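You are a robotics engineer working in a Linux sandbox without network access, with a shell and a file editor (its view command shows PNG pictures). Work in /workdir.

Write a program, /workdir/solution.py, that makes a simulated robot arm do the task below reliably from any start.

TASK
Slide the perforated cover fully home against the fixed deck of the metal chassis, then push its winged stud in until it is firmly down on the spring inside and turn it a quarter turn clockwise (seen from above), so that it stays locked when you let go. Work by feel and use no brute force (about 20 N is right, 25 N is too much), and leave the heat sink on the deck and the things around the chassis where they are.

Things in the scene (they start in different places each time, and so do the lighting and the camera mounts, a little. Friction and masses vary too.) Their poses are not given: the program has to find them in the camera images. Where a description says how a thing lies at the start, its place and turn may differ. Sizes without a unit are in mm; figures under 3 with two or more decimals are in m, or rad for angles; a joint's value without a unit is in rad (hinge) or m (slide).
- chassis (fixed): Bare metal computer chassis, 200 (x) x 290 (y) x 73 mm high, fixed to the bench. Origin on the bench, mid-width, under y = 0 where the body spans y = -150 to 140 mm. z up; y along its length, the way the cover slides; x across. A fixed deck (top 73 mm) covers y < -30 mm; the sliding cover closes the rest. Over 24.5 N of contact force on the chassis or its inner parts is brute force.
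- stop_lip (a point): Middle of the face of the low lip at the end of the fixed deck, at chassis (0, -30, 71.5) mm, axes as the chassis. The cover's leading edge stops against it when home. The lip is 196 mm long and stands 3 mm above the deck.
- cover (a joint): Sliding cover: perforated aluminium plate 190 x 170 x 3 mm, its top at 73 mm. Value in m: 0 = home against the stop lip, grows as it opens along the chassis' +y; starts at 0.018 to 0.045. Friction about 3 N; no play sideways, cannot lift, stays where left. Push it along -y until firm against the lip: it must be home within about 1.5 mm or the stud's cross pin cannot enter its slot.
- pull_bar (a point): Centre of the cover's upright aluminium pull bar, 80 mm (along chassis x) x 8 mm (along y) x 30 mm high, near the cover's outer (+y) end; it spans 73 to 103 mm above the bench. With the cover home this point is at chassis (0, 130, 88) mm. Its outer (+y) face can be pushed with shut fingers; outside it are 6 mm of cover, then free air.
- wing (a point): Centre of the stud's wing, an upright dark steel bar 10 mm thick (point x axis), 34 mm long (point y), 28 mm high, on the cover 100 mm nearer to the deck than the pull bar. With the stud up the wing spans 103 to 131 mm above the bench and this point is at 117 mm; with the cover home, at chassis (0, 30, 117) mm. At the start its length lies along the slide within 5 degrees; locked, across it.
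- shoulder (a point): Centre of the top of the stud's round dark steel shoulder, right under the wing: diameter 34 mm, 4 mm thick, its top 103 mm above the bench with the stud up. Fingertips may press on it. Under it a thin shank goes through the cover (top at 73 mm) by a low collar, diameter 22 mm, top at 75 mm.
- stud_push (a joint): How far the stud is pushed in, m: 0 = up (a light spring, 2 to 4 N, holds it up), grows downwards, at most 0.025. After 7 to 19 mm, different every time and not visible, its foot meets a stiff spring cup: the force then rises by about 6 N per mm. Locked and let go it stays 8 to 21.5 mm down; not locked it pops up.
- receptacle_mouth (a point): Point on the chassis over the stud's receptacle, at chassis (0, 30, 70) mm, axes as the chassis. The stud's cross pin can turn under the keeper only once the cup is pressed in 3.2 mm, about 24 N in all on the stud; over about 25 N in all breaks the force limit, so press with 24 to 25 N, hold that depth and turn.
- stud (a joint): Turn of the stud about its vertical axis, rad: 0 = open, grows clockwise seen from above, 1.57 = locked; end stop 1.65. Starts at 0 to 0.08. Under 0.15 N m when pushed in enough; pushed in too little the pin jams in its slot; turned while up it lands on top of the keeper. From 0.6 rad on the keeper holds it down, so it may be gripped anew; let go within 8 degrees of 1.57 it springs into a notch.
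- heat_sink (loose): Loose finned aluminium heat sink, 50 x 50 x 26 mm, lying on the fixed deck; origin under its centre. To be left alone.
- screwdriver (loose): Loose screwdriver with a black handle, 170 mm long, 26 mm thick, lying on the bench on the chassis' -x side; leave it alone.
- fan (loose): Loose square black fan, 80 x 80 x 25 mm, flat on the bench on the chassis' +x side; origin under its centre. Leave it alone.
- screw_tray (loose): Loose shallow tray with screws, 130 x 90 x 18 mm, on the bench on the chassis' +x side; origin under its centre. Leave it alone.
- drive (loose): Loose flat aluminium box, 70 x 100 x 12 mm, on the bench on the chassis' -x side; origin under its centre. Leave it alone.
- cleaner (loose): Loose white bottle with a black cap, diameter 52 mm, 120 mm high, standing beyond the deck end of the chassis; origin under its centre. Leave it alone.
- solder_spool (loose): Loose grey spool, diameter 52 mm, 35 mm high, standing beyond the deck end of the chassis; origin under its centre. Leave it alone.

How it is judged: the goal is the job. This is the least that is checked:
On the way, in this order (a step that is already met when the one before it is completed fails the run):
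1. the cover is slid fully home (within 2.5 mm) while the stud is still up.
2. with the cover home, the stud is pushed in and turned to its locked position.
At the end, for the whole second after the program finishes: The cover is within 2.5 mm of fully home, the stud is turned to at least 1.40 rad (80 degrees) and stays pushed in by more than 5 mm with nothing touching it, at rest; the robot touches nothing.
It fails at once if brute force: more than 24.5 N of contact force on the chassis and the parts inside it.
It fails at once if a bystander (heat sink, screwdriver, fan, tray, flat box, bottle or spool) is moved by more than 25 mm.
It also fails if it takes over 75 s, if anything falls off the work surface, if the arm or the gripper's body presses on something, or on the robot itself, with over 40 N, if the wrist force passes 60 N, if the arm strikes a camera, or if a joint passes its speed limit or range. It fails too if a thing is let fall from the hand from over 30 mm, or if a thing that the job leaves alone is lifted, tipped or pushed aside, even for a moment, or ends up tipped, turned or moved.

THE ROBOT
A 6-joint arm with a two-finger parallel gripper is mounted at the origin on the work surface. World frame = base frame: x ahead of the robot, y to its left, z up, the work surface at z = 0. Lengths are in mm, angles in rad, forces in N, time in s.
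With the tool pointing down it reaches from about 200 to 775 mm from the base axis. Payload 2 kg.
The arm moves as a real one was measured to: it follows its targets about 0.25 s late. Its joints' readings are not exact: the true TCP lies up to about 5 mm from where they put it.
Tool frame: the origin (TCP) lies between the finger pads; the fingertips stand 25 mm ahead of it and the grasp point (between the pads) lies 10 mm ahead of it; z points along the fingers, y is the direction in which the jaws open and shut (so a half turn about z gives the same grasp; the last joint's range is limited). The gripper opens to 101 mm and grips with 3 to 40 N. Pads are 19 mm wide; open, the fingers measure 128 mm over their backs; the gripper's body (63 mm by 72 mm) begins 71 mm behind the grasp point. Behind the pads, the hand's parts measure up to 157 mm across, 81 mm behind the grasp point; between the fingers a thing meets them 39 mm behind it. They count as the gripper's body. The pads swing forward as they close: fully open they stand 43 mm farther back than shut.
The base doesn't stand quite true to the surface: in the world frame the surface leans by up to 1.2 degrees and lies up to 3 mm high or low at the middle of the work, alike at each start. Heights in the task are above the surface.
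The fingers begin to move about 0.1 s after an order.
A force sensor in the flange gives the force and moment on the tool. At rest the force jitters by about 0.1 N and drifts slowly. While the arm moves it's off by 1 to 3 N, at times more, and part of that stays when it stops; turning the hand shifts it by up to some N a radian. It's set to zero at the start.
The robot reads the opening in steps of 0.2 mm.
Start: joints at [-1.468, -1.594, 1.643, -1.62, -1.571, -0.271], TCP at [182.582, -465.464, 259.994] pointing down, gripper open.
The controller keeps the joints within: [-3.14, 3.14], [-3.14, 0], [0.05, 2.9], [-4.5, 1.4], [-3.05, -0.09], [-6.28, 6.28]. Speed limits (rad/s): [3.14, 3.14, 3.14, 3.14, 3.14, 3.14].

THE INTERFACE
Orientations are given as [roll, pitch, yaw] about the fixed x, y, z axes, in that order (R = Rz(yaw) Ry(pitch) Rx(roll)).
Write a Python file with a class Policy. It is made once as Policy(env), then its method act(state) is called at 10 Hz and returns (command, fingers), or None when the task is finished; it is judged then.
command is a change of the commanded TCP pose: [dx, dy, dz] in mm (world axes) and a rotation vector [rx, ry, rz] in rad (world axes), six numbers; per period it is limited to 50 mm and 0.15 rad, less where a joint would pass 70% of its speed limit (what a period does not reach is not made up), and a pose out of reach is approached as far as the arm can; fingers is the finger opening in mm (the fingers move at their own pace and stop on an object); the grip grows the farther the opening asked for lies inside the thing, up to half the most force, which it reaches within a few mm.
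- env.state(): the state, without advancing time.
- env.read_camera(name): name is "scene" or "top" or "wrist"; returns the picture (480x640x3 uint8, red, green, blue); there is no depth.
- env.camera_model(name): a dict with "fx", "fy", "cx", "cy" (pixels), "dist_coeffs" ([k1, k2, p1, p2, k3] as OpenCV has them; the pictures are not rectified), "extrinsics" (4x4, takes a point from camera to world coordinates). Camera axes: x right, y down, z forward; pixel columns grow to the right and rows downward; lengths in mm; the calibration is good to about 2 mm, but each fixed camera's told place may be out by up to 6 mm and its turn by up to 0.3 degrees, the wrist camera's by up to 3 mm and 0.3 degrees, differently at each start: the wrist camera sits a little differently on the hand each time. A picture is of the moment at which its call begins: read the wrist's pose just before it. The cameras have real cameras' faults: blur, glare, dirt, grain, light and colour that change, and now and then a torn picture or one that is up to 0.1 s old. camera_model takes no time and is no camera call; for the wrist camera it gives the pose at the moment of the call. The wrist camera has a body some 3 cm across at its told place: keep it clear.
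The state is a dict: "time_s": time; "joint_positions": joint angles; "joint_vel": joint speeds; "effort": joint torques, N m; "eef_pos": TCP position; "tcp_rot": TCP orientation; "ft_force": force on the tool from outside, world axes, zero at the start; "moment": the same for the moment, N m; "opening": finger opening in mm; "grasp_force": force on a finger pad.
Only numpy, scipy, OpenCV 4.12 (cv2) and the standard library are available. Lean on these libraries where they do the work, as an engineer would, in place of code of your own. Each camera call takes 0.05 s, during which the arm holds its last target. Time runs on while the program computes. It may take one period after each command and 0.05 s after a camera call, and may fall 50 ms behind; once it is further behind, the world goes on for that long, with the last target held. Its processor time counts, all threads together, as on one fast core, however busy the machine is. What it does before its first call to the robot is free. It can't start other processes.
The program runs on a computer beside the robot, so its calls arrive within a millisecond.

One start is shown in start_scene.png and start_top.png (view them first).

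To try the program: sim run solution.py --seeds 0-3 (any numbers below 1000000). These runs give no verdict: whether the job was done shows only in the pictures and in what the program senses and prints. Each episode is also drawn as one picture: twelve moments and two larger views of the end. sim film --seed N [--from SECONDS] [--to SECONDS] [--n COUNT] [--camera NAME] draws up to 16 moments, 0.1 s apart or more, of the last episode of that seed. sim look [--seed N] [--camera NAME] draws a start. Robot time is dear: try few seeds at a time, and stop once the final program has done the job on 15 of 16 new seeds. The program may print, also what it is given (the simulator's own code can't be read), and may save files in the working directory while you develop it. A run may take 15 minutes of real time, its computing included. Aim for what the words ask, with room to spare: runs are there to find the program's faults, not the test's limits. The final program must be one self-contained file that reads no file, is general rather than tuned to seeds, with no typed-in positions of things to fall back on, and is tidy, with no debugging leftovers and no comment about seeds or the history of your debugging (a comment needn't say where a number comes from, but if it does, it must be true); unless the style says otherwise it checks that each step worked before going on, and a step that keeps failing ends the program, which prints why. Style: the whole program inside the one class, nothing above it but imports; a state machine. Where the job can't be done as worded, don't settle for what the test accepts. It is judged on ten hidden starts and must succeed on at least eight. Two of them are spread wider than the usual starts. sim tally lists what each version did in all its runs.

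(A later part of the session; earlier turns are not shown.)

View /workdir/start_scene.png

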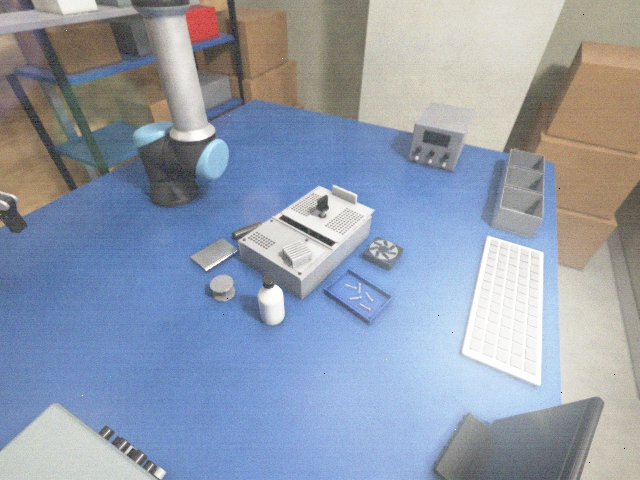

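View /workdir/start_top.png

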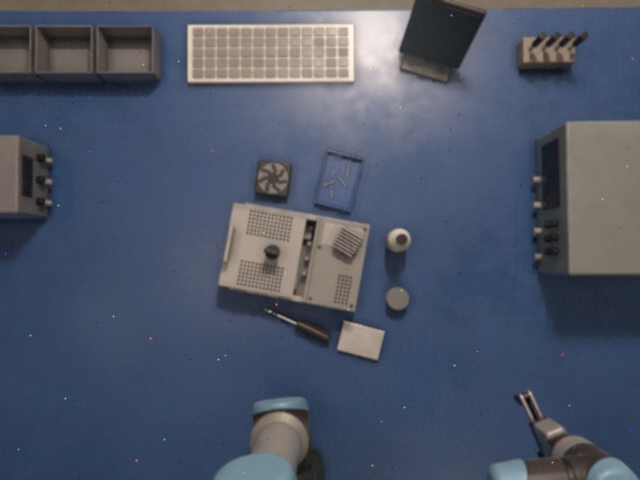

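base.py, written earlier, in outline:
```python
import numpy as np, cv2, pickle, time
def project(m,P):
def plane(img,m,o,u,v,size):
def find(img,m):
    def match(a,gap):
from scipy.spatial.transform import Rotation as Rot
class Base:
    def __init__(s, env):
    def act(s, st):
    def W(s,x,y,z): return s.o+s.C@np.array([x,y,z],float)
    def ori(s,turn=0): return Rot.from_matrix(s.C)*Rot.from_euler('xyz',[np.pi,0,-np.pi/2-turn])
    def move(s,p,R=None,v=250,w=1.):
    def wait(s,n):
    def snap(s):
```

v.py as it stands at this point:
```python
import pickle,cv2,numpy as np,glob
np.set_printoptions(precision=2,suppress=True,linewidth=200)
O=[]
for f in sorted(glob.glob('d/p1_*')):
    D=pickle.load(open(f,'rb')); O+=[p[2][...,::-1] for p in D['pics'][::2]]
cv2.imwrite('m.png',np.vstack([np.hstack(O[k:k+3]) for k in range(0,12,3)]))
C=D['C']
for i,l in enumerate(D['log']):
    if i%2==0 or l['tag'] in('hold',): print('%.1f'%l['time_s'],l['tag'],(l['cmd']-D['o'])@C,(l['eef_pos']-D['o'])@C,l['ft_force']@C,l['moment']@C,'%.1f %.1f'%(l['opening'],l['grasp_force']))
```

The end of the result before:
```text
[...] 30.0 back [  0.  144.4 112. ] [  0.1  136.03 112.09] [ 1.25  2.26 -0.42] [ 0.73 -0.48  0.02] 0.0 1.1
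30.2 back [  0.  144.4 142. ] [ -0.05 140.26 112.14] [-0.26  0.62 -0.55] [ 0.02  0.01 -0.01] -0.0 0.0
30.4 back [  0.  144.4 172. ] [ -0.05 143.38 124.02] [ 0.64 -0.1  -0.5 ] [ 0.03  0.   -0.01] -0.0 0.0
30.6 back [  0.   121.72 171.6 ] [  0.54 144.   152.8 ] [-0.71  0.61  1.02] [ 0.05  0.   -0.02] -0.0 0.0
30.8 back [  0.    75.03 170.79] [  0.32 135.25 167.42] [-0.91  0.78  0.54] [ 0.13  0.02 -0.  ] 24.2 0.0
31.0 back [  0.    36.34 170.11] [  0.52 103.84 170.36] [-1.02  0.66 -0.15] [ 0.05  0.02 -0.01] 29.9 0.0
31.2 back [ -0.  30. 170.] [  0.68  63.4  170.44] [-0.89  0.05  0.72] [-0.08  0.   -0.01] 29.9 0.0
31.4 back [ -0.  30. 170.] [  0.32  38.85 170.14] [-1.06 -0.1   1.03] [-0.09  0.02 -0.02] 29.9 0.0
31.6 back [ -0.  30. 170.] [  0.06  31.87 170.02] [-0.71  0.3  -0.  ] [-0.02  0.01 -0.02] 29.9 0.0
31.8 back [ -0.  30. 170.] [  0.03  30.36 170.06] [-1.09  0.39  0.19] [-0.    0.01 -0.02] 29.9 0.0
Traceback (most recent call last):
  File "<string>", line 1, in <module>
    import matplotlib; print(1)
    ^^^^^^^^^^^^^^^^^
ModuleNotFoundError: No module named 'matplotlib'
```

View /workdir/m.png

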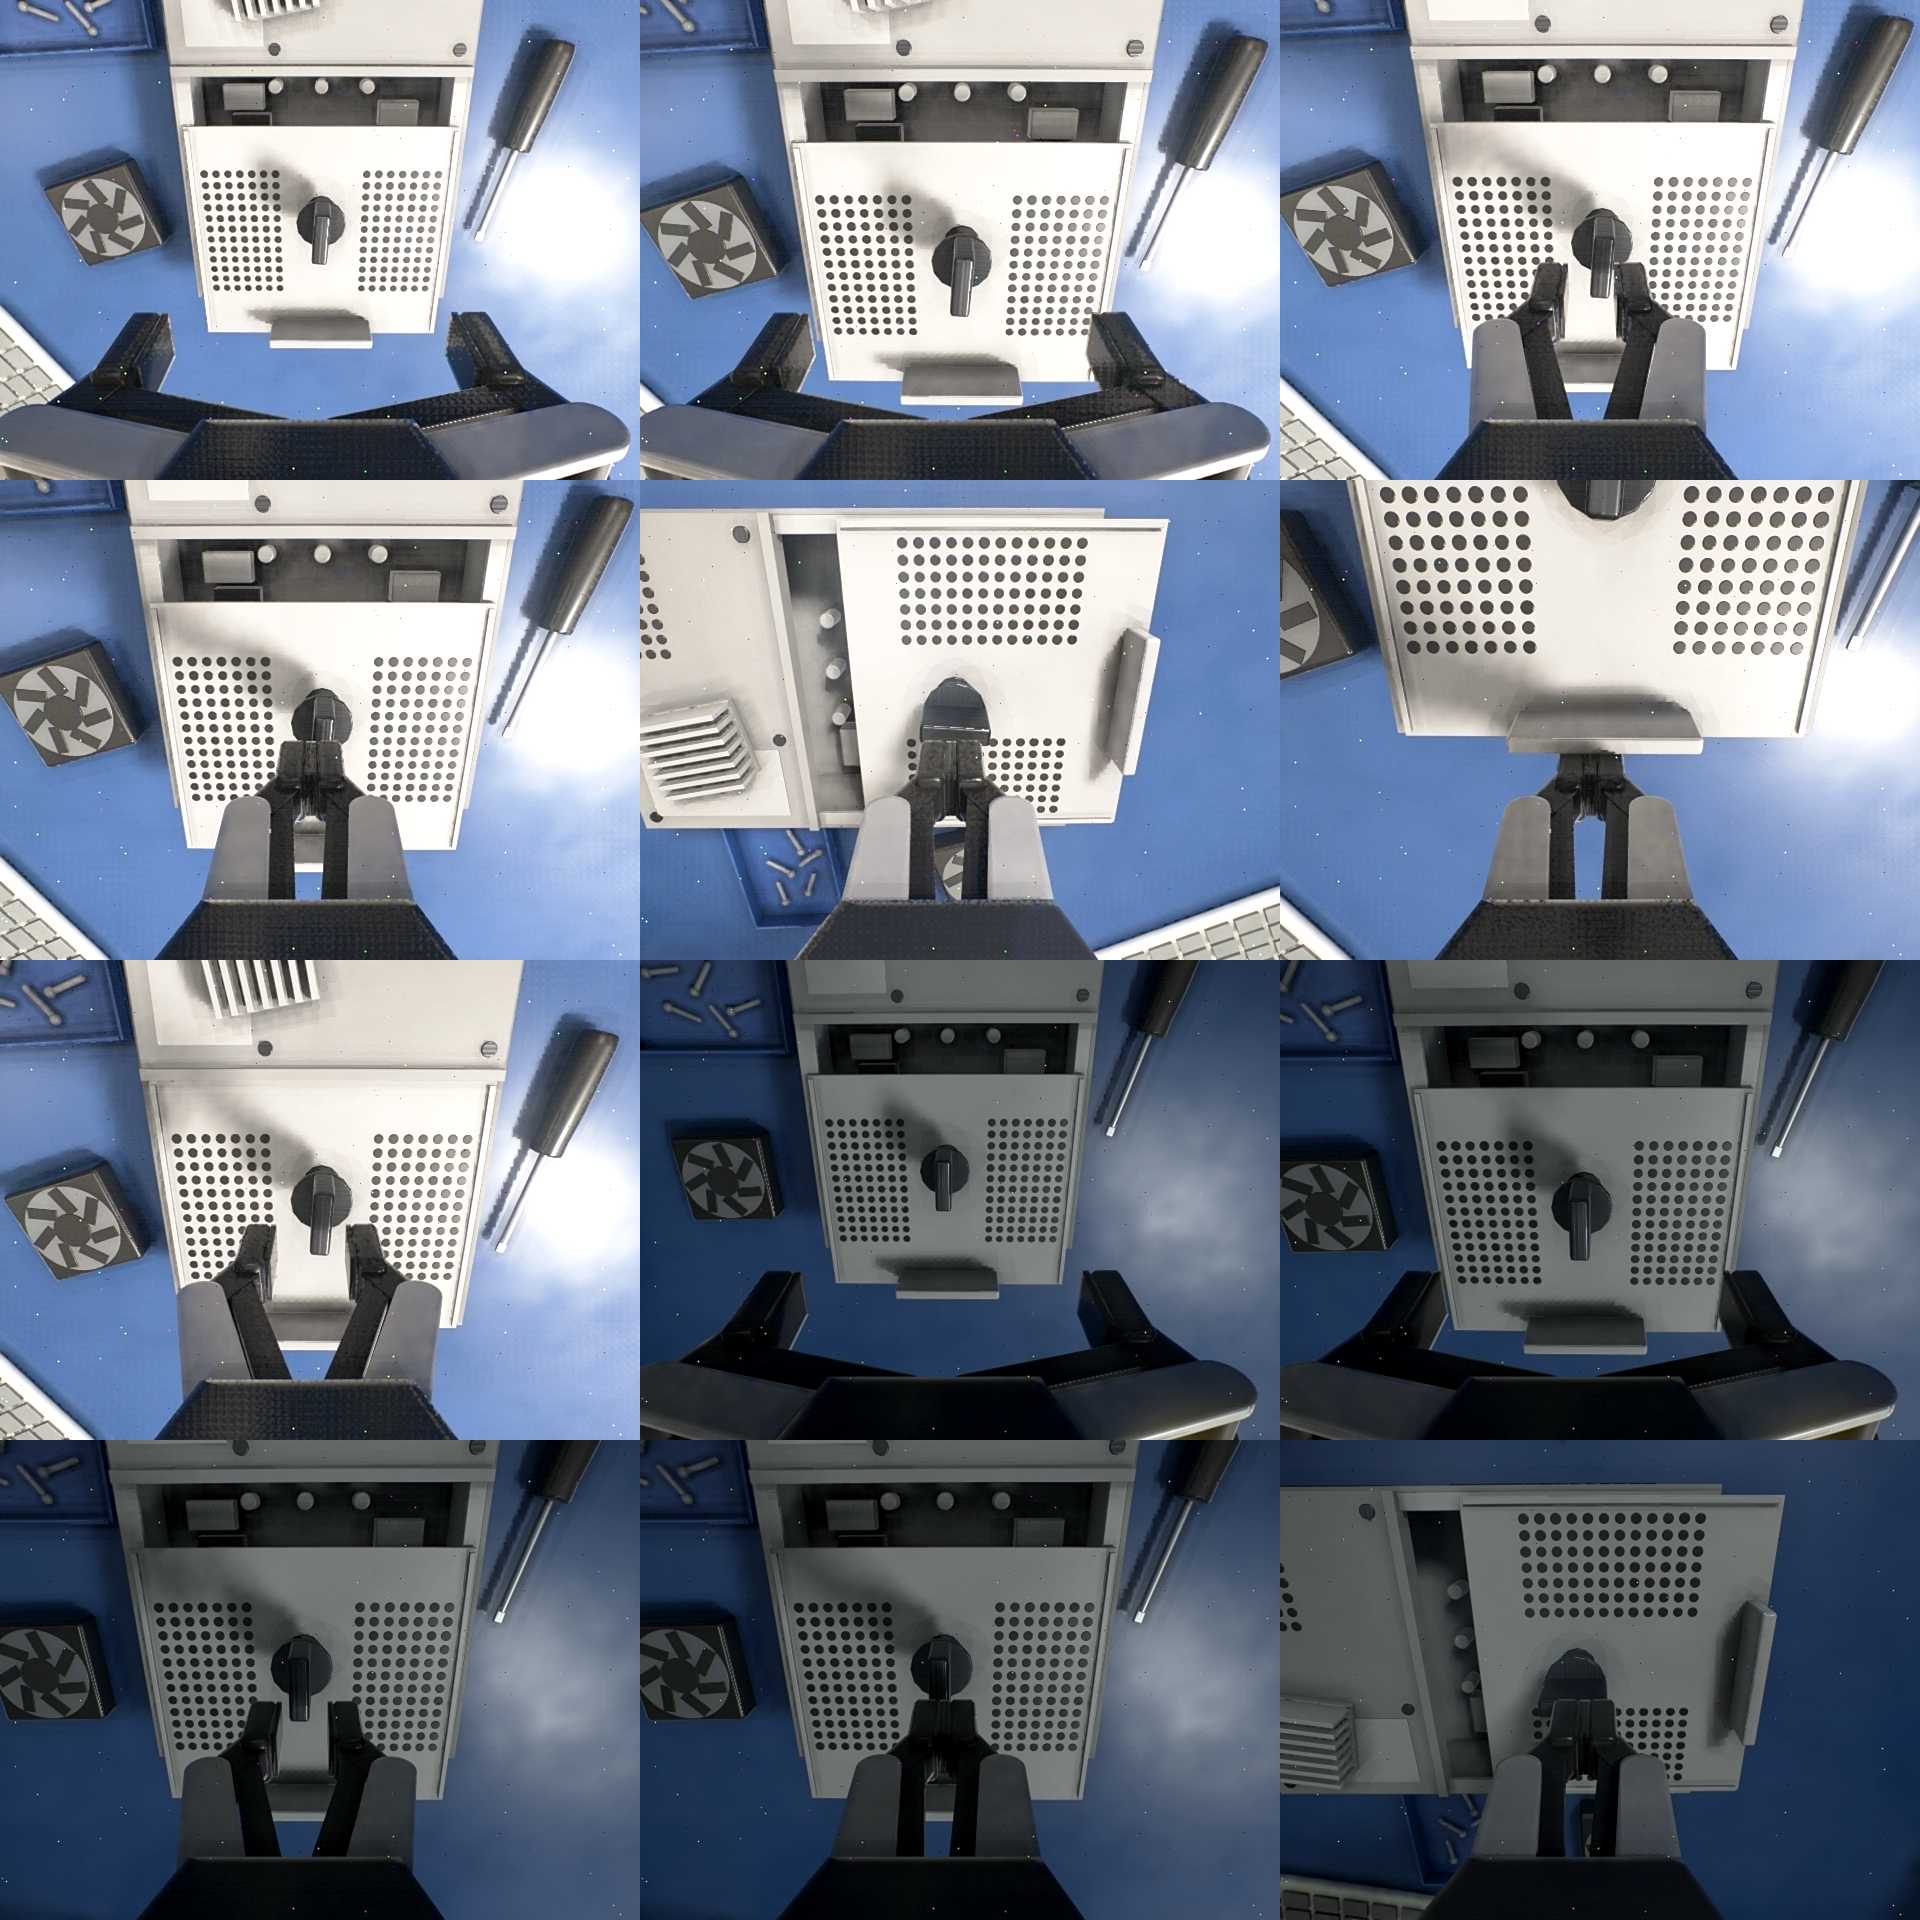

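```bash
cd /workdir; cat > v.py <<'E'
from base import *
import glob
np.set_printoptions(precision=2,suppress=True,linewidth=200)
O=[]
for f in sorted(glob.glob('d/p1_*')):
    D=pickle.load(open(f,'rb')); C=D['C']; o=D['o']
    for k in (2,8,12):
        st,m,I=D['pics'][k]; s=.4
        V=plane(I,m,o+C@[-120,-60,73],C[:,0]*s,C[:,1]*s,(600,650)); O.append(V[...,::-1])
        g=np.log(cv2.cvtColor(V,cv2.COLOR_RGB2GRAY).astype(np.float32)+10)
        d=cv2.GaussianBlur(g,(0,0),8)-cv2.GaussianBlur(g,(0,0),4)
        ys,xs=np.nonzero((d==cv2.dilate(d,np.ones((15,15))))&(d>.12))
        P=np.c_[xs*s-120,ys*s-60]
        if k==2:
            P=P[(abs(P[:,0])<92)&(abs(P[:,0])>22)&(P[:,1]>20)&(P[:,1]<135)]
            for a in (0,1):
                v=np.sort(P[:,a]); print([ (round(float(c.mean()),1),len(c)) for c in np.split(v,np.nonzero(np.diff(v)>2)[0]+1)])
cv2.imwrite('m.png',np.vstack([np.hstack(O[k:k+3]) for k in range(0,6,3)]))
E
python3 v.py
```

View /workdir/m.png

```text
[(-90.1, 11), (-81.6, 12), (-72.9, 12), (-64.4, 12), (-55.6, 12), (-47.2, 12), (-38.4, 12), (27.2, 12), (36.0, 12), (44.8, 12), (53.2, 12), (61.9, 12), (70.4, 12), (79.1, 12)]
[(37.6, 14), (46.3, 14), (55.0, 13), (63.5, 14), (72.2, 14), (80.7, 14), (89.4, 14), (97.8, 14), (106.6, 14), (115.0, 14), (123.6, 14), (132.3, 14)]
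[(-89.6, 1), (-86.7, 3), (-79.1, 12), (-70.5, 12), (-61.9, 12), (-53.2, 12), (-44.7, 12), (-36.1, 12), (-27.4, 12), (37.7, 12), (46.3, 12), (54.8, 12), (63.4, 12), (71.9, 12), (80.4, 12), (88.9, 12)]
[(28.7, 15), (37.6, 14), (46.2, 14), (54.8, 14), (63.3, 14), (68.8, 1), (71.9, 14), (80.4, 14), (89.0, 14), (97.6, 14), (101.2, 1), (106.2, 14), (114.7, 14), (119.2, 1), (123.4, 14)]
```

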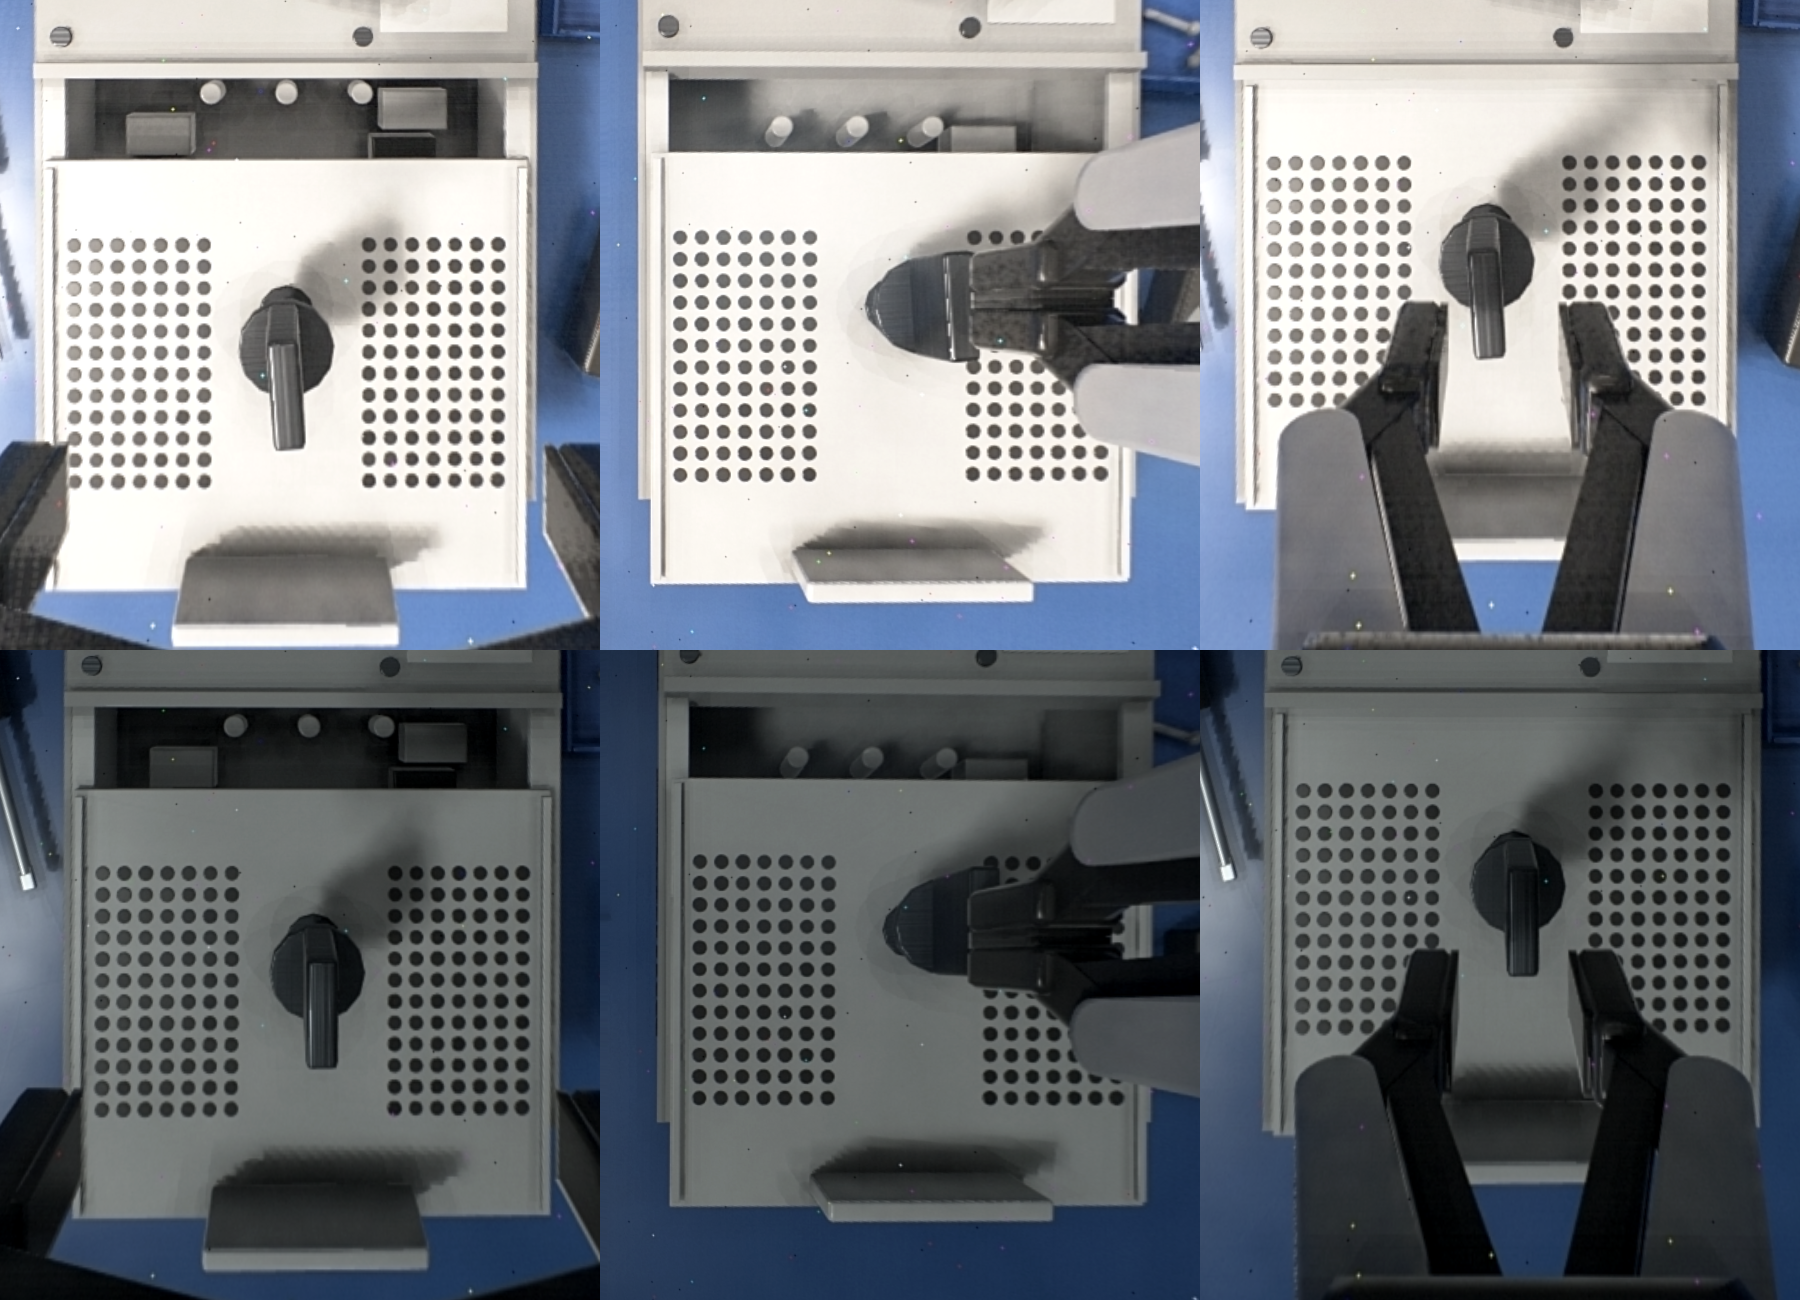

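```bash
cd /workdir; cat >> base.py <<'E'
from scipy.spatial import cKDTree
def holes(cx=58,cy=20,p=8.5):
    return np.array([[sd*cx+p*i,cy+p*(j-5.5),0] for sd in(-1,1) for i in range(-3,4) for j in range(12)])
def fit(img,m,o,C,H=holes(),verbose=False):
    s=.5; corner=np.array([-125,-75.]); 
    g=np.log(cv2.medianBlur(cv2.cvtColor(img,cv2.COLOR_RGB2GRAY),3).astype(np.float32)+10)
    K=np.array([[m['fx'],0,m['cx']],[0,m['fy'],m['cy']],[0,0,1]]); dist=np.asarray(m['dist_coeffs'])
    for it in range(2):
        V=plane(g,m,o+C[:,:2]@corner,C[:,0]*s,C[:,1]*s,(500,380))
        d=cv2.GaussianBlur(V,(0,0),5)-cv2.GaussianBlur(V,(0,0),3)
        pk=(d==cv2.dilate(d,np.ones((11,11))))&(d>.02); pk[[0,-1]]=False; pk[:,[0,-1]]=False
        r,c=np.nonzero(pk)
        sub=lambda a,b,e:.5*(a-e)/np.minimum(a-2*b+e,-1e-9)
        P=np.c_[c+sub(d[r,c-1],d[r,c],d[r,c+1]),r+sub(d[r-1,c],d[r,c],d[r+1,c])]*s+corner
        tree=cKDTree(P)
        if it==0:
            best=(-1,)
            for a in np.radians([-3,-1.5,0,1.5,3]):
                Q=Rot.from_euler('z',a).apply(H)[:,:2]
                off=(P[:,None]-Q).reshape(-1,2)
                e=np.arange(-30.5,31)
                v=cv2.GaussianBlur(np.histogram2d(*off.T,bins=[e,e])[0],(0,0),1.5)
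                i,j=np.unravel_index(v.argmax(),v.shape)
                if v.max()>best[0]: best=(v.max(),Q+[i-30,j-30])
            Q=best[1]
        else: Q=H[:,:2]
        dd,k=tree.query(Q); ok=dd<(3 if it==0 else .6)
        px=project(m,o+P[k]@C[:,:2].T)
        T=np.linalg.inv(m['extrinsics']); rv=cv2.Rodrigues(T[:3,:3]@C)[0]; tv=(T[:3,:3]@o+T[:3,3]).reshape(3,1)
        for _ in range(3):
            rv,tv=cv2.solvePnPRefineLM(H[ok],px[ok],K,dist,rv,tv)
            err=np.linalg.norm(cv2.projectPoints(H,rv,tv,K,dist)[0][:,0]-px,axis=1)
            ok=err<max(.4,3*np.median(err[ok]))
        E=m['extrinsics']; C=E[:3,:3]@cv2.Rodrigues(rv)[0]; o=E[:3,:3]@tv[:,0]+E[:3,3]
    return o,C,ok.sum(),np.sqrt(np.mean(err[ok]**2))
E
cat > v.py <<'E'
from base import *
import glob
np.set_printoptions(precision=2,suppress=True,linewidth=200)
O=[]
for f in sorted(glob.glob('d/p1_*')):
    D=pickle.load(open(f,'rb')); C0=D['C']; o0=D['o']
    for k in range(14):
        st,m,I=D['pics'][k]; t=time.time()
        og=o0+C0@[0,30+(D['gap'] if k<10 else 0),73]
        o,C,n,e=fit(I,m,og,C0)
        print(k,(o-o0)@C0,Rot.from_matrix(C).as_euler('ZYX',degrees=True)[0].round(2),np.degrees(C[:2,2]),n,round(e,3),(st['eef_pos']-o)@C,round(time.time()-t,3))
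        if k==2: print([round(fit(I,m,og,C0,holes(cx=c))[3],3) for c in (57.5,57.75,58,58.25)])
        if k in(2,8,12):
            Z=cv2.resize(I[...,::-1],None,fx=2,fy=2,interpolation=cv2.INTER_CUBIC); a=np.linspace(0,6.283,40)
            for P in (np.c_[17*np.cos(a),17*np.sin(a),a*0+30],np.c_[11*np.cos(a),11*np.sin(a),a*0],np.array([[-95,-60,0],[95,-60,0],[95,110,0],[-95,110,0]]),np.array([[-5,-17,58],[5,-17,58],[5,17,58],[-5,17,58]]),np.array([[-40,96,30],[40,96,30],[40,104,30],[-40,104,30]])):
                cv2.polylines(Z,[((project(m,P@C.T+o)*2+.5)*16).round().astype(np.int32)],True,(0,0,255),1,cv2.LINE_AA,4)
            O.append(Z[180:860,380:1060])
cv2.imwrite('m.png',np.vstack([np.hstack(O[k:k+3]) for k in range(0,6,3)]))
E
python3 v.py
```

View /workdir/m.png

```text
0 [-5.41 63.56 76.49] -28.03 [0.38 0.13] 168 0.079 [  4.69 -14.43 153.46] 0.028
1 [-5.4  63.59 76.48] -28.04 [0.38 0.14] 168 0.08 [  4.7  -14.47 153.48] 0.021
2 [-5.46 63.34 76.39] -28.02 [0.38 0.11] 165 0.107 [  5.05 -13.83  93.8 ] 0.021
[np.float64(0.263), np.float64(0.134), np.float64(0.107), np.float64(0.201)]
3 [-5.45 63.34 76.35] -28.02 [0.39 0.12] 165 0.109 [  5.02 -13.84  93.76] 0.021
4 [-5.5  88.81 76.2 ] -28.03 [0.39 0.2 ] 99 0.106 [  5.11 -28.4   93.65] 0.02
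5 [-5.5 88.8 76.2] -28.03 [0.39 0.19] 99 0.105 [  5.14 -28.38  93.68] 0.021
6 [-5.5  88.81 76.19] -28.03 [0.39 0.18] 117 0.102 [  5.12 -28.4   93.7 ] 0.02
7 [-5.5  88.82 76.19] -28.03 [0.4  0.18] 117 0.1 [  5.09 -28.39  93.68] 0.021
8 [-4.65 62.07 76.67] -28.03 [1.   0.43] 115 0.102 [ 3.58 -2.44 93.39] 0.02
9 [-4.65 62.07 76.65] -28.03 [0.99 0.39] 115 0.105 [ 3.54 -2.4  93.39] 0.02
10 [-6.06 29.92 76.61] -28.01 [0.51 0.5 ] 101 0.189 [  5.91 113.27  37.12] 0.019
11 [-6.05 29.92 76.62] -28.01 [0.52 0.49] 103 0.206 [  5.94 113.28  37.12] 0.02
12 [-5.34 30.57 76.77] -28.04 [0.38 0.23] 136 0.125 [ 5.01 -1.03 93.31] 0.021
13 [-5.34 30.57 76.77] -28.03 [0.39 0.22] 137 0.127 [ 4.98 -1.12 93.27] 0.021
0 [ 5.18 55.8  74.45] 12.21 [ 0.76 -0.09] 167 0.081 [ -7.22  -5.18 155.51] 0.023
1 [ 5.18 55.81 74.46] 12.21 [ 0.75 -0.05] 167 0.08 [ -7.2   -5.24 155.48] 0.021
2 [ 5.12 89.5  74.44] 12.21 [ 0.75 -0.07] 112 0.085 [ -6.48 -39.07  95.82] 0.021
[np.float64(0.219), np.float64(0.12), np.float64(0.085), np.float64(0.165)]
3 [ 5.12 89.5  74.43] 12.21 [ 0.76 -0.08] 112 0.093 [ -6.49 -39.1   95.76] 0.021
4 [ 5.06 89.46 74.4 ] 12.2 [ 0.71 -0.02] 95 0.097 [ -6.29 -28.14  95.64] 0.021
5 [ 5.06 89.46 74.39] 12.2 [ 0.71 -0.03] 96 0.101 [ -6.31 -28.13  95.67] 0.021
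6 [ 5.06 89.48 74.36] 12.2 [ 0.72 -0.05] 110 0.09 [ -6.34 -28.13  95.65] 0.021
7 [ 5.06 89.49 74.37] 12.2 [ 0.73 -0.04] 110 0.092 [ -6.36 -28.14  95.68] 0.02
8 [ 3.11 51.94 74.58] 12.2 [0.86 0.29] 109 0.101 [-4.58  8.9  95.4 ] 0.02
9 [ 3.11 51.94 74.57] 12.2 [0.86 0.27] 109 0.103 [-4.6   8.96 95.38] 0.021
10 [ 4.81 55.91 74.07] 12.23 [0.74 0.19] 109 0.208 [-4.92 79.84 38.02] 0.021
11 [ 4.81 55.91 74.08] 12.22 [0.75 0.18] 106 0.189 [-4.94 79.85 38.  ] 0.019
12 [ 5.44 22.51 74.41] 12.21 [ 0.72 -0.08] 142 0.107 [-6.55  8.05 95.48] 0.021
13 [ 5.44 22.46 74.41] 12.2 [ 0.72 -0.08] 142 0.109 [-6.56  8.05 95.51] 0.021
```

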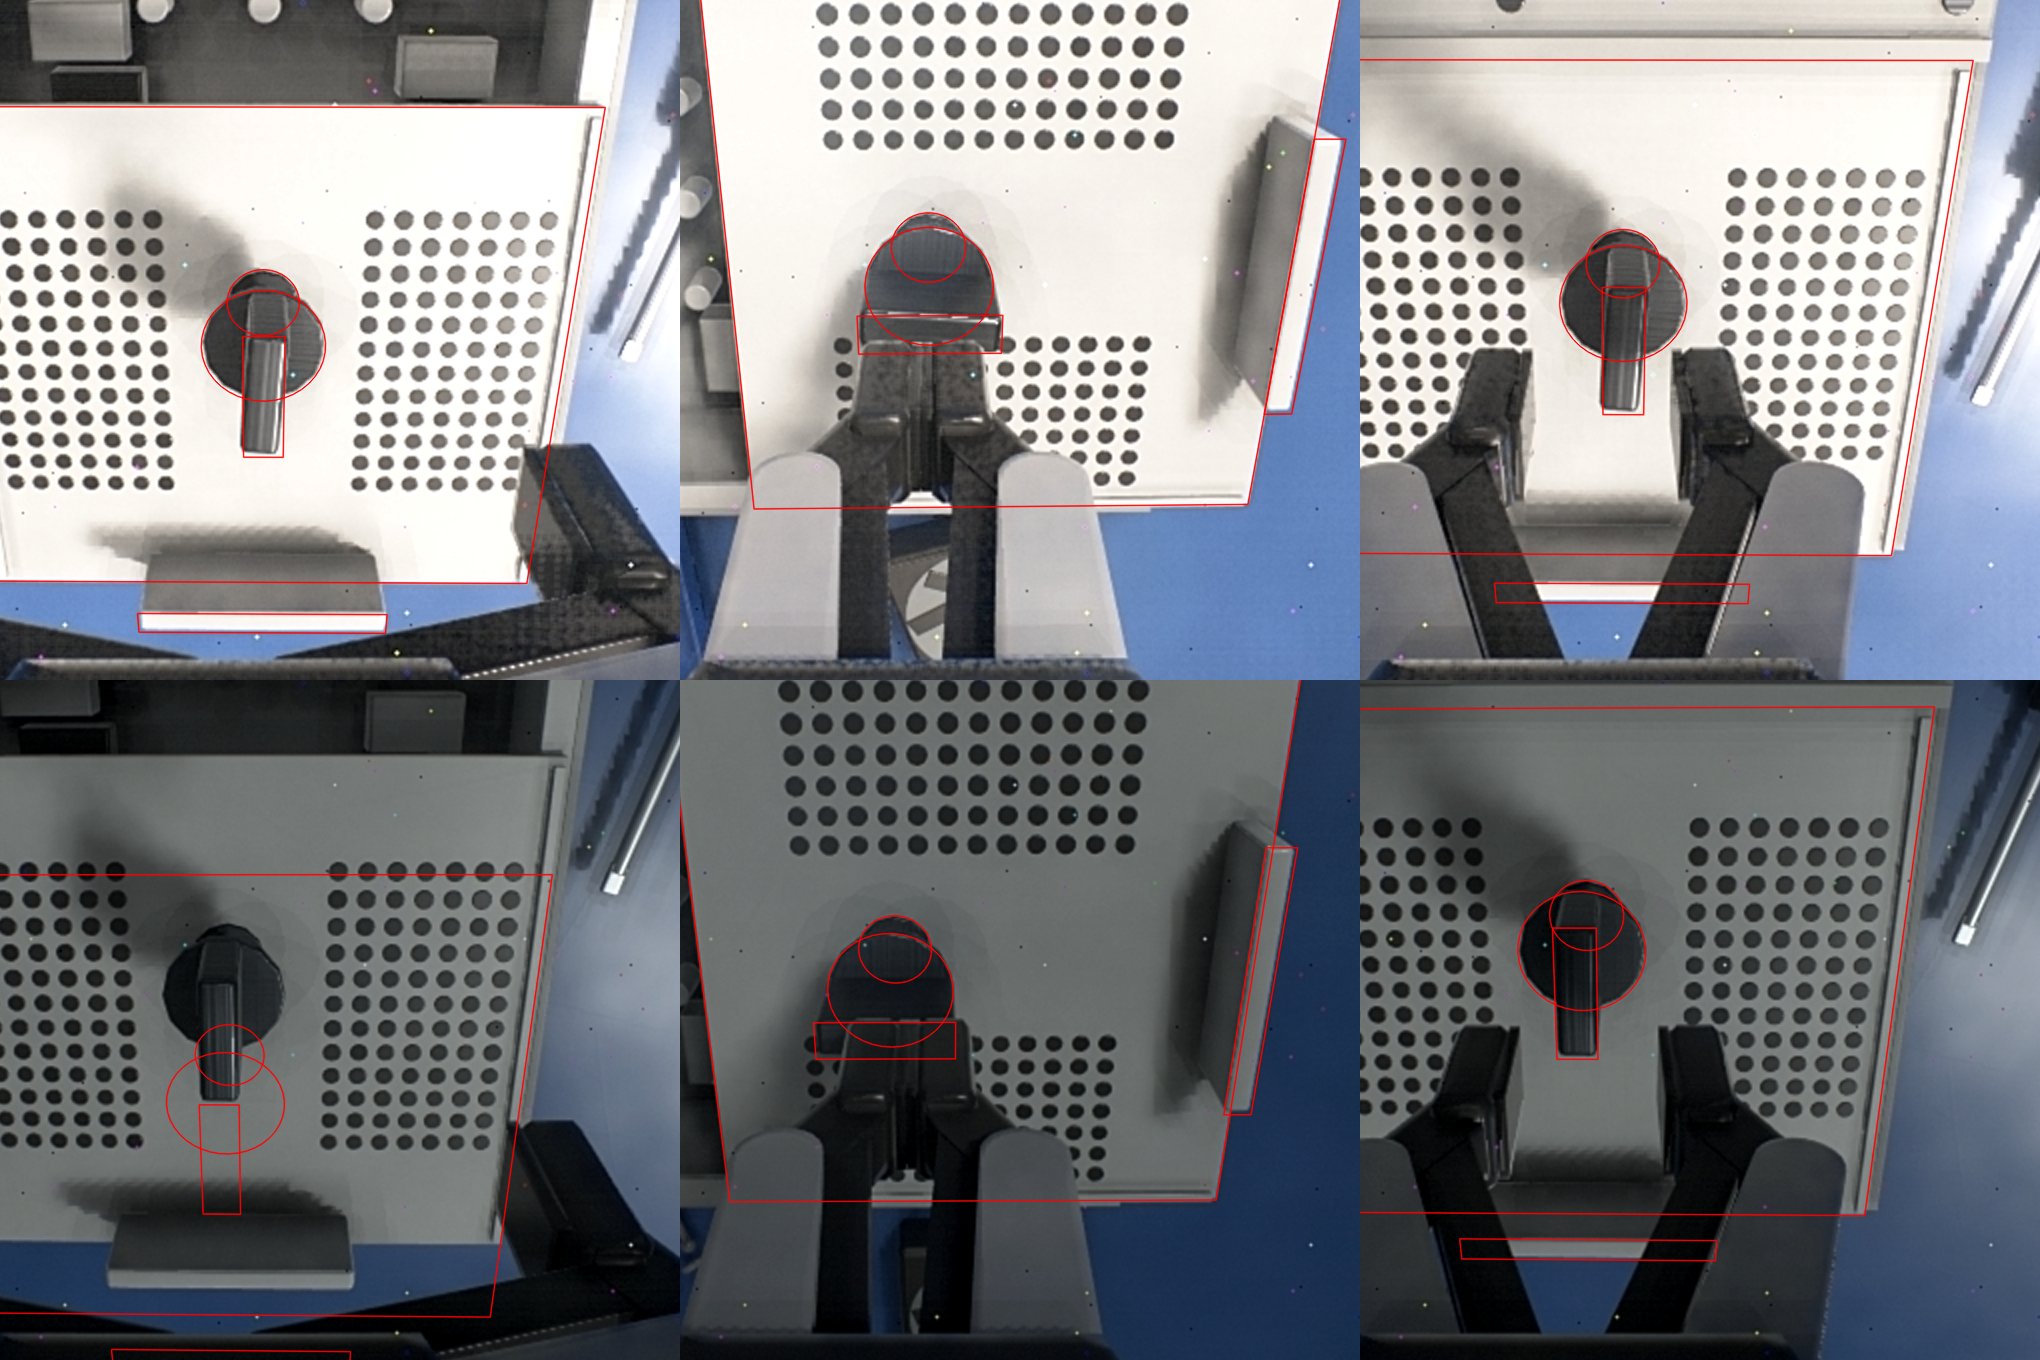

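```bash
cd /workdir; cat > solution.py <<'E'
import cv2
import numpy as np
from scipy.optimize import least_squares
from scipy.spatial import cKDTree
from scipy.spatial.transform import Rotation


class Policy:
    """Slides the cover home, then presses and turns its stud until it is locked.

    A state machine: each state is a generator that yields once per control period and
    returns the name of the next state. Units are mm, rad, N, N m and s. Poses are 4x4
    matrices. The cover frame has the chassis' axes and its origin where the stud's axis
    meets the top of the cover.
    """

    PERIOD = 0.1
    TIME_LIMIT = 75.0
    MAX_TRIES = 3

    COVER_TOP = 73.0
    STUD_HOME_Y = 30.0
    LEADING_EDGE_Y = -60.0
    BAR_FACE_Y = 104.0
    SHOULDER_Z = 30.0
    HOLE_PITCH = 8.5
    HOLES = np.array([[side * 58 + 8.5 * column, 20 + 8.5 * (row - 5.5), 0.0]
                      for side in (-1, 1) for column in range(-3, 4) for row in range(12)])

    TIP_AHEAD = 25.0
    PAD_HALF_WIDTH = 9.5
    SENSOR_LEVER = 0.31
    SURVEY_Z = 140.0
    HOVER_Z = 100.0
    PUSH_Z = 39.0

    OPEN_TURN = 0.04
    LOCKED_TURN = 1.58
    HOME_FORCE = 9.0
    PRESS_FORCE = 24.2

    def __init__(self, env):
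        self.env = env
        self.states = {
            "FIND_CHASSIS": self.find_chassis,
            "SURVEY_COVER": self.survey_cover,
            "SLIDE_COVER": self.slide_cover,
            "CHECK_COVER": self.check_cover,
            "GRIP_WING": self.grip_wing,
            "PRESS_STUD": self.press_stud,
            "TURN_STUD": self.turn_stud,
            "CHECK_LOCK": self.check_lock,
        }
        self.state = "FIND_CHASSIS"
        self.activity = self.states[self.state]()
        self.failures = dict.fromkeys(self.states, 0)
        self.sensed = None
        self.target = None
        self.fingers = 100.0
        self.cover = None
        self.gap = None
        self.mount_error = np.eye(4)
        self.zero = np.zeros(4)

    def act(self, state):
        self.sensed = state
        if self.target is None:
            self.target = self.tool_pose(state)
        before = self.target.copy()
        while self.state in self.states:
            try:
                next(self.activity)
            except StopIteration as finished:
                self.state = finished.value
                if self.state in self.states:
                    self.activity = self.states[self.state]()
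                continue
            turn = Rotation.from_matrix(self.target[:3, :3] @ before[:3, :3].T)
            return np.r_[self.target[:3, 3] - before[:3, 3], turn.as_rotvec()], self.fingers
        return None

    def retry(self, state, reason):
        self.failures[self.state] += 1
        if self.failures[self.state] >= self.MAX_TRIES:
            print(f"Giving up in {self.state}: {reason}.")
            return "FAILED"
        print(f"{self.state}: {reason}; trying again.")
        return state

    # ---- States ----

    def find_chassis(self):
        yield
        score, self.cover, self.gap = self.match_chassis()
        if score < 0.4:
            return self.retry("FIND_CHASSIS", "no chassis in the top picture")
        return "SURVEY_COVER"

    def survey_cover(self):
        views = []
        for turn in (np.pi / 2, 0.0):
            yield from self.move(self.hand_pose([0, 10, self.SURVEY_Z], turn), speed=400)
            yield from self.settle()
            view = yield from self.look_at_cover()
            if view is None:
                return self.retry("SURVEY_COVER", "the cover's holes are not visible")
            views.append(view)
        self.cover = views[-1]["cover"]
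        self.gap = self.measure_gap(views[-1])
        self.calibrate_mount(views)
        return "SLIDE_COVER"

    def slide_cover(self):
        touch_y = self.BAR_FACE_Y + self.PAD_HALF_WIDTH
        self.fingers = 0.0
        yield from self.move(self.hand_pose([0, touch_y + 12, self.HOVER_Z - 10]))
        yield from self.move(self.hand_pose([0, touch_y + 6, self.PUSH_Z]), speed=120)
        yield from self.tare()
        y = touch_y + 6
        while self.load()[1] < self.HOME_FORCE and y > touch_y - self.gap - 8:
            remaining = y - (touch_y - self.gap)
            y -= 1.2 if remaining > 1.5 else 0.3
            self.target = self.hand_pose([0, y, self.PUSH_Z])
            yield
        yield from self.wait(2)
        self.firm = self.load()[1] > 0.8 * self.HOME_FORCE
        yield from self.move(self.hand_pose([0, y + 8, self.PUSH_Z]), speed=40)
        yield from self.move(self.hand_pose([0, y + 10, self.HOVER_Z]))
        return "CHECK_COVER"

    def check_cover(self):
        home = self.cover @ self.pose([0, -self.gap, 0])
        self.cover = home
        self.fingers = 16.0
        yield from self.move(self.hand_pose([0, 0, self.HOVER_Z], self.OPEN_TURN))
        yield from self.settle()
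        view = yield from self.look_at_cover()
        self.cover = view["cover"]
        self.gap = (np.linalg.inv(home) @ self.cover)[1, 3]
        if not self.firm or self.gap > 1.5:
            return self.retry("SLIDE_COVER", "the cover is not home")
        return "GRIP_WING"

    def grip_wing(self):
        touch_z = self.SHOULDER_Z + self.TIP_AHEAD
        self.spot = np.array([0, 0, touch_z + 6.0])
        self.turn = self.OPEN_TURN
        yield from self.move(self.hand_pose(self.spot, self.turn), speed=40)
        yield from self.tare()
        while self.spot[2] > touch_z - 6:
            yield from self.comply(-0.6)
        yield from self.wait(4)
        self.fingers = 0.0
        for _ in range(12):
            yield from self.comply()
        return "PRESS_STUD"

    def press_stud(self):
        while self.load()[2] < 8:
            yield from self.comply(-0.3)
        for goal in (14, 19, 23, self.PRESS_FORCE, self.PRESS_FORCE, None):
            for _ in range(6):
                yield from self.comply()
            force = []
            for _ in range(5):
                yield from self.comply()
                force.append(self.load()[2])
            if goal:
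                for _ in range(3):
                    yield from self.comply(-(goal - np.mean(force)) / 5.5 / 3)
        return "TURN_STUD"

    def turn_stud(self):
        while self.turn < self.LOCKED_TURN and abs(self.load()[3]) < 0.22:
            self.turn = min(self.LOCKED_TURN, self.turn + (0.012 if self.turn < 0.5 else 0.04))
            yield from self.comply()
        for _ in range(6):
            yield from self.comply()
        return "CHECK_LOCK"

    def check_lock(self):
        for _ in range(10):
            yield from self.comply(0.2)
        self.fingers = 16.0
        yield from self.wait(4)
        yield from self.move(self.hand_pose(self.spot + [0, 0, 8], self.turn), speed=10)
        yield from self.move(self.hand_pose([0, 0, self.HOVER_Z], self.turn), speed=80)
        yield from self.settle()
        yield from self.look_at_cover()
        return "DONE"

    # ---- Motion ----

    @staticmethod
    def pose(position, rotation=Rotation.identity()):
        matrix = np.eye(4)
        matrix[:3, :3] = rotation.as_matrix()
        matrix[:3, 3] = position
        return matrix

    def tool_pose(self, state):
        return self.pose(state["eef_pos"], Rotation.from_euler("xyz", state["tcp_rot"]))

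    def hand_pose(self, position, turn=0.0):
        """TCP at a point of the cover frame, jaws across the slide, then turned clockwise."""
        down = Rotation.from_euler("xyz", [np.pi, 0, -np.pi / 2 - turn])
        return self.cover @ self.pose(position, down)

    def move(self, goal, speed=250.0, spin=1.3):
        start = self.target.copy()
        shift = goal[:3, 3] - start[:3, 3]
        facing = Rotation.from_matrix(start[:3, :3])
        turn = (Rotation.from_matrix(goal[:3, :3]) * facing.inv()).as_rotvec()
        duration = 1.5 * max(np.linalg.norm(shift) / speed, np.linalg.norm(turn) / spin)
        steps = max(3, int(np.ceil(duration / self.PERIOD)))
        for phase in np.arange(1, steps + 1) / steps:
            share = phase ** 2 * (3 - 2 * phase)
            self.target = self.pose(start[:3, 3] + share * shift,
                                    Rotation.from_rotvec(share * turn) * facing)
            yield

    @staticmethod
    def wait(periods):
        for _ in range(periods):
            yield

    def settle(self):
        yield from self.wait(8)

    def comply(self, rise=0.0):
        self.spot[:2] += np.clip(0.02 * self.load()[:2], -0.1, 0.1)
        self.spot[2] += rise
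        self.target = self.hand_pose(self.spot, self.turn)
        yield

    # ---- Touch ----

    def load(self):
        axes = self.cover[:3, :3]
        force, moment = self.sensed["ft_force"] @ axes, self.sensed["moment"] @ axes
        return np.array([-moment[1] / self.SENSOR_LEVER, moment[0] / self.SENSOR_LEVER,
                         force[2], moment[2]]) - self.zero

    def tare(self):
        yield from self.wait(5)
        loads = []
        for _ in range(5):
            yield
            loads.append(self.load())
        self.zero = self.zero + np.mean(loads, axis=0)

    # ---- Vision ----

    @staticmethod
    def intrinsics(camera):
        matrix = np.array([[camera["fx"], 0, camera["cx"]], [0, camera["fy"], camera["cy"]],
                           [0, 0, 1]])
        return matrix, np.asarray(camera["dist_coeffs"], float)

    @staticmethod
    def log_brightness(channel):
        return np.log(cv2.medianBlur(np.ascontiguousarray(channel), 3).astype(np.float32) + 12)

    @staticmethod
    def blur(image, sigma):
        return cv2.GaussianBlur(image, (0, 0), sigma)

    def rectify(self, image, camera, frame, corner, scale, size):
        """Resamples a picture on a plane of `frame`, from `corner` on, at `scale` mm a pixel."""
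        plane = np.linalg.inv(camera["extrinsics"]) @ frame @ self.pose(corner)
        homography = plane[:3, [0, 1, 3]] * [scale, scale, 1]
        maps = cv2.initUndistortRectifyMap(*self.intrinsics(camera), np.linalg.inv(homography),
                                           np.eye(3), size, cv2.CV_32FC1)
        return cv2.remap(image, *maps, cv2.INTER_LINEAR, borderMode=cv2.BORDER_REPLICATE)

    def match_chassis(self):
        scale, radius, corner = 4.0, 56, np.array([-50.0, -700.0, self.COVER_TOP])
        reds = [self.env.read_camera("top")[..., 0] for _ in range(3)]
        red = self.blur(self.log_brightness(np.median(reds, axis=0).astype(np.uint8)), 0.7)
        bench = self.rectify(red, self.env.camera_model("top"), np.eye(4), corner, scale,
                             (280, 350))
        bench -= self.blur(bench, 4)
        north, east = np.mgrid[-radius:radius + 1, -radius:radius + 1] * scale

        def match(yaw, gap):
            x = east * np.cos(yaw) + north * np.sin(yaw)
            y = north * np.cos(yaw) - east * np.sin(yaw)

            def fill(depth):
                return np.clip(depth / scale + 0.5, 0, 1).astype(np.float32)

            def box(half_width, low, high):
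                return fill(np.minimum(half_width - abs(x), np.minimum(y - low, high - y)))

            shape = (np.maximum(box(100, -150, 140), box(95, 0, 140 + gap))
                     - box(92, -30, gap - 30)
                     - 0.6 * fill(17 - np.hypot(x, y - self.STUD_HOME_Y - gap)))
            scores = cv2.matchTemplate(bench, shape - self.blur(shape, 4), cv2.TM_CCOEFF_NORMED)
            _, score, _, pixel = cv2.minMaxLoc(scores)
            return score, yaw, gap, pixel

        rough = max(match(yaw, 31) for yaw in np.radians(np.arange(-180, 180, 4)))[1]
        score, yaw, gap, pixel = max(match(rough + flip + step, gap) for flip in (0, np.pi)
                                     for step in np.radians(np.arange(-3, 4))
                                     for gap in (19, 25, 31, 37, 44))
        origin = corner + np.r_[(np.array(pixel) + radius) * scale, 0]
        chassis = self.pose(origin, Rotation.from_euler("z", yaw))
        return score, chassis @ self.pose([0, self.STUD_HOME_Y + gap, 0]), gap

    def look_at_cover(self):
        previous = None
        for _ in range(8):
            tool = self.tool_pose(self.env.state())
            camera = dict(self.env.camera_model("wrist"))
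            camera["extrinsics"] = (tool @ self.mount_error @ np.linalg.inv(tool)
                                    @ camera["extrinsics"])
            picture = self.env.read_camera("wrist")
            image = self.log_brightness(cv2.cvtColor(picture, cv2.COLOR_RGB2GRAY))
            cover = self.fit_cover(image, camera)
            yield
            if cover is None:
                continue
            if previous is not None and np.abs(self.hole_shifts(cover, previous)).max() < 0.4:
                return {"cover": cover, "tool": tool, "image": image, "camera": camera}
            previous = cover
        return None

    def hole_shifts(self, first, second):
        difference = first - second
        return self.HOLES @ difference[:3, :3].T + difference[:3, 3]

    def find_spots(self, image, camera, cover):
        scale, corner = 0.5, np.array([-125.0, -75.0, 0.0])
        flat = self.rectify(image, camera, cover, corner, scale, (500, 380))
        dark = self.blur(flat, 5) - self.blur(flat, 3)
        peaks = (dark == cv2.dilate(dark, np.ones((11, 11)))) & (dark > 0.01)
        row, column = np.argwhere(peaks[1:-1, 1:-1]).T + 1

        def vertex(before, after):
            return 0.5 * (before - after) / np.minimum(before + after - 2 * dark[row, column], -1e-9)

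        return corner + scale * np.c_[column + vertex(dark[row, column - 1], dark[row, column + 1]),
                                      row + vertex(dark[row - 1, column], dark[row + 1, column]),
                                      np.zeros(len(row))]

    def fit_cover(self, image, camera):
        spots = self.find_spots(image, camera, self.cover)
        if len(spots) < 80:
            return None
        edges = np.arange(-30.5, 31)

        def vote(yaw):
            offsets = (spots[:, None] - Rotation.from_euler("z", yaw).apply(self.HOLES)).reshape(-1, 3)
            offsets = offsets[(abs(offsets) < edges[-1]).all(axis=1)]
            votes = np.histogram2d(offsets[:, 1], offsets[:, 0], bins=[edges, edges])[0]
            votes = cv2.GaussianBlur(votes, (0, 0), 1.5, borderType=cv2.BORDER_CONSTANT)
            _, count, _, cell = cv2.minMaxLoc(votes)
            return count, yaw, cell

        _, yaw, cell = max(vote(yaw) for yaw in np.radians([-3, -1.5, 0, 1.5, 3]))
        guess = Rotation.from_euler("z", yaw).apply(self.HOLES) + np.r_[edges[list(cell)] + 0.5, 0]
        cover = self.refine_pose(camera, self.cover, spots, guess, 3.0)
        if cover is None:
            return None

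        spots = self.find_spots(image, camera, cover)
        tree = cKDTree(spots)
        guesses = [self.HOLES + self.HOLE_PITCH * np.array([column, row, 0])
                   for column in range(-2, 3) for row in range(-2, 3)]
        counts = [np.sum(tree.query(guess)[0] < 0.8) for guess in guesses]
        second, best = np.argsort(counts)[-2:]
        if counts[best] - counts[second] < 4:
            return None
        return self.refine_pose(camera, cover, spots, guesses[best], 0.8)

    def refine_pose(self, camera, cover, spots, guess, tolerance):
        lens = self.intrinsics(camera)
        seen = np.linalg.inv(camera["extrinsics"]) @ cover
        turn, shift = cv2.Rodrigues(seen[:3, :3])[0], seen[:3, 3:].copy()
        distance, nearest = cKDTree(spots).query(guess)
        pixels = cv2.projectPoints(spots[nearest], turn, shift, *lens)[0][:, 0]
        good = distance < tolerance
        for _ in range(3):
            if good.sum() < 80:
                return None
            turn, shift = cv2.solvePnPRefineLM(self.HOLES[good], pixels[good], *lens, turn, shift)
            fitted = cv2.projectPoints(self.HOLES, turn, shift, *lens)[0][:, 0]
            error = np.linalg.norm(fitted - pixels, axis=1)
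            good = error < max(0.4, 3 * np.median(error[good]))
        return camera["extrinsics"] @ self.pose(shift.ravel(), Rotation.from_rotvec(turn.ravel()))

    def measure_gap(self, view):
        scale, reach = 0.25, 10.0
        first = self.LEADING_EDGE_Y - self.gap - reach
        strip = self.rectify(view["image"], view["camera"], view["cover"], [-70, first, 3], scale,
                             (560, int(2 * reach / scale)))
        fall = -np.median(np.diff(self.blur(np.exp(strip), 2), axis=0), axis=1)
        return self.LEADING_EDGE_Y - (first + scale * (fall.argmax() + 0.5))

    def calibrate_mount(self, views):
        def error(values):
            return self.pose([*values[:2], 0], Rotation.from_rotvec([*values[2:], 0]))

        def covers(values):
            return [view["tool"] @ error(values) @ np.linalg.inv(view["tool"]) @ view["cover"]
                    for view in views]

        values = least_squares(lambda v: self.hole_shifts(*covers(v)).ravel(), np.zeros(4)).x
        self.mount_error = error(values) @ self.mount_error
        self.cover = covers(values)[-1]
E
cat > wrap.txt <<'E'

import pickle
_P=Policy
class Policy(_P):
    def __init__(s,env):
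        super().__init__(env); s.log=[]; s.views=[]; s.last=None; s.key=None
    def fit_cover(s,image,camera):
        c=super().fit_cover(image,camera)
        s.views.append(dict(image=np.round(np.exp(image)-12).astype(np.uint8),camera=camera,prior=s.cover.copy(),cover=c,state=s.state,gap=s.gap))
        if c is None: print('nofit',s.state)
        return c
    def act(s,st):
        r=super().act(st)
        if s.cover is not None:
            if s.key is None: s.key='%d_%d'%tuple(s.cover[:2,3]); print('key',s.key)
            I=np.linalg.inv(s.cover); T=I@s.tool_pose(st)
            s.log.append(dict(st,state=s.state,cmd=(I@s.target)[:3,3],pos=T[:3,3],ang=(-np.pi/2-np.arctan2(T[1,0],T[0,0])+1)%(2*np.pi)-1,load=s.load(),F=st['ft_force']@s.cover[:3,:3],cover=s.cover))
        if s.state!=s.last:
            print('%.1f'%st['time_s'],s.state,'gap',None if s.gap is None else round(float(s.gap),2)); s.last=s.state
        if r is None: pickle.dump(dict(log=s.log,views=s.views,me=s.mount_error),open(f'd/r_{s.key}.pkl','wb'))
        return r
E
cat > show.py <<'E'
import pickle,sys,numpy as np
np.set_printoptions(precision=2,suppress=True,linewidth=200,floatmode='fixed',sign=' ')
D=pickle.load(open(f'd/r_{sys.argv[1]}.pkl','rb')); n=int(sys.argv[2])
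for l in D['log'][::n]:
    if any(l['state'].startswith(a) for a in sys.argv[3:]): print('%.1f'%l['time_s'],l['state'][:5],l['cmd'],l['pos'],'%.3f'%l['ang'],l['load'][:3],'%.3f'%l['load'][3],'%.1f %.1f'%(l['opening'],l['grasp_force']))
E
cat solution.py wrap.txt > dev.py; sim run dev.py --seeds 0
```

```text
seed 0: ran (50.01 s, 0.26 s of it while the program computed)
  peaks (forces smoothed over 0.04 s; joint_speed as a share of its limit): {'wrist_N': 22.86, 'joint_speed': 0.63}
  printed:
    0.0 FIND_CHASSIS gap None
    key 577_11
    0.1 SURVEY_COVER gap 37.0
    7.5 SLIDE_COVER gap 32.12
    15.1 CHECK_COVER gap 32.12
    17.0 GRIP_WING gap -0.68
    23.1 PRESS_STUD gap -0.68
    36.5 TURN_STUD gap -0.68
    43.7 CHECK_LOCK gap -0.68
    48.7 DONE gap -0.68
seed 0 drawn, picture: /workdir/pics/film_4_0.png
1 run
```

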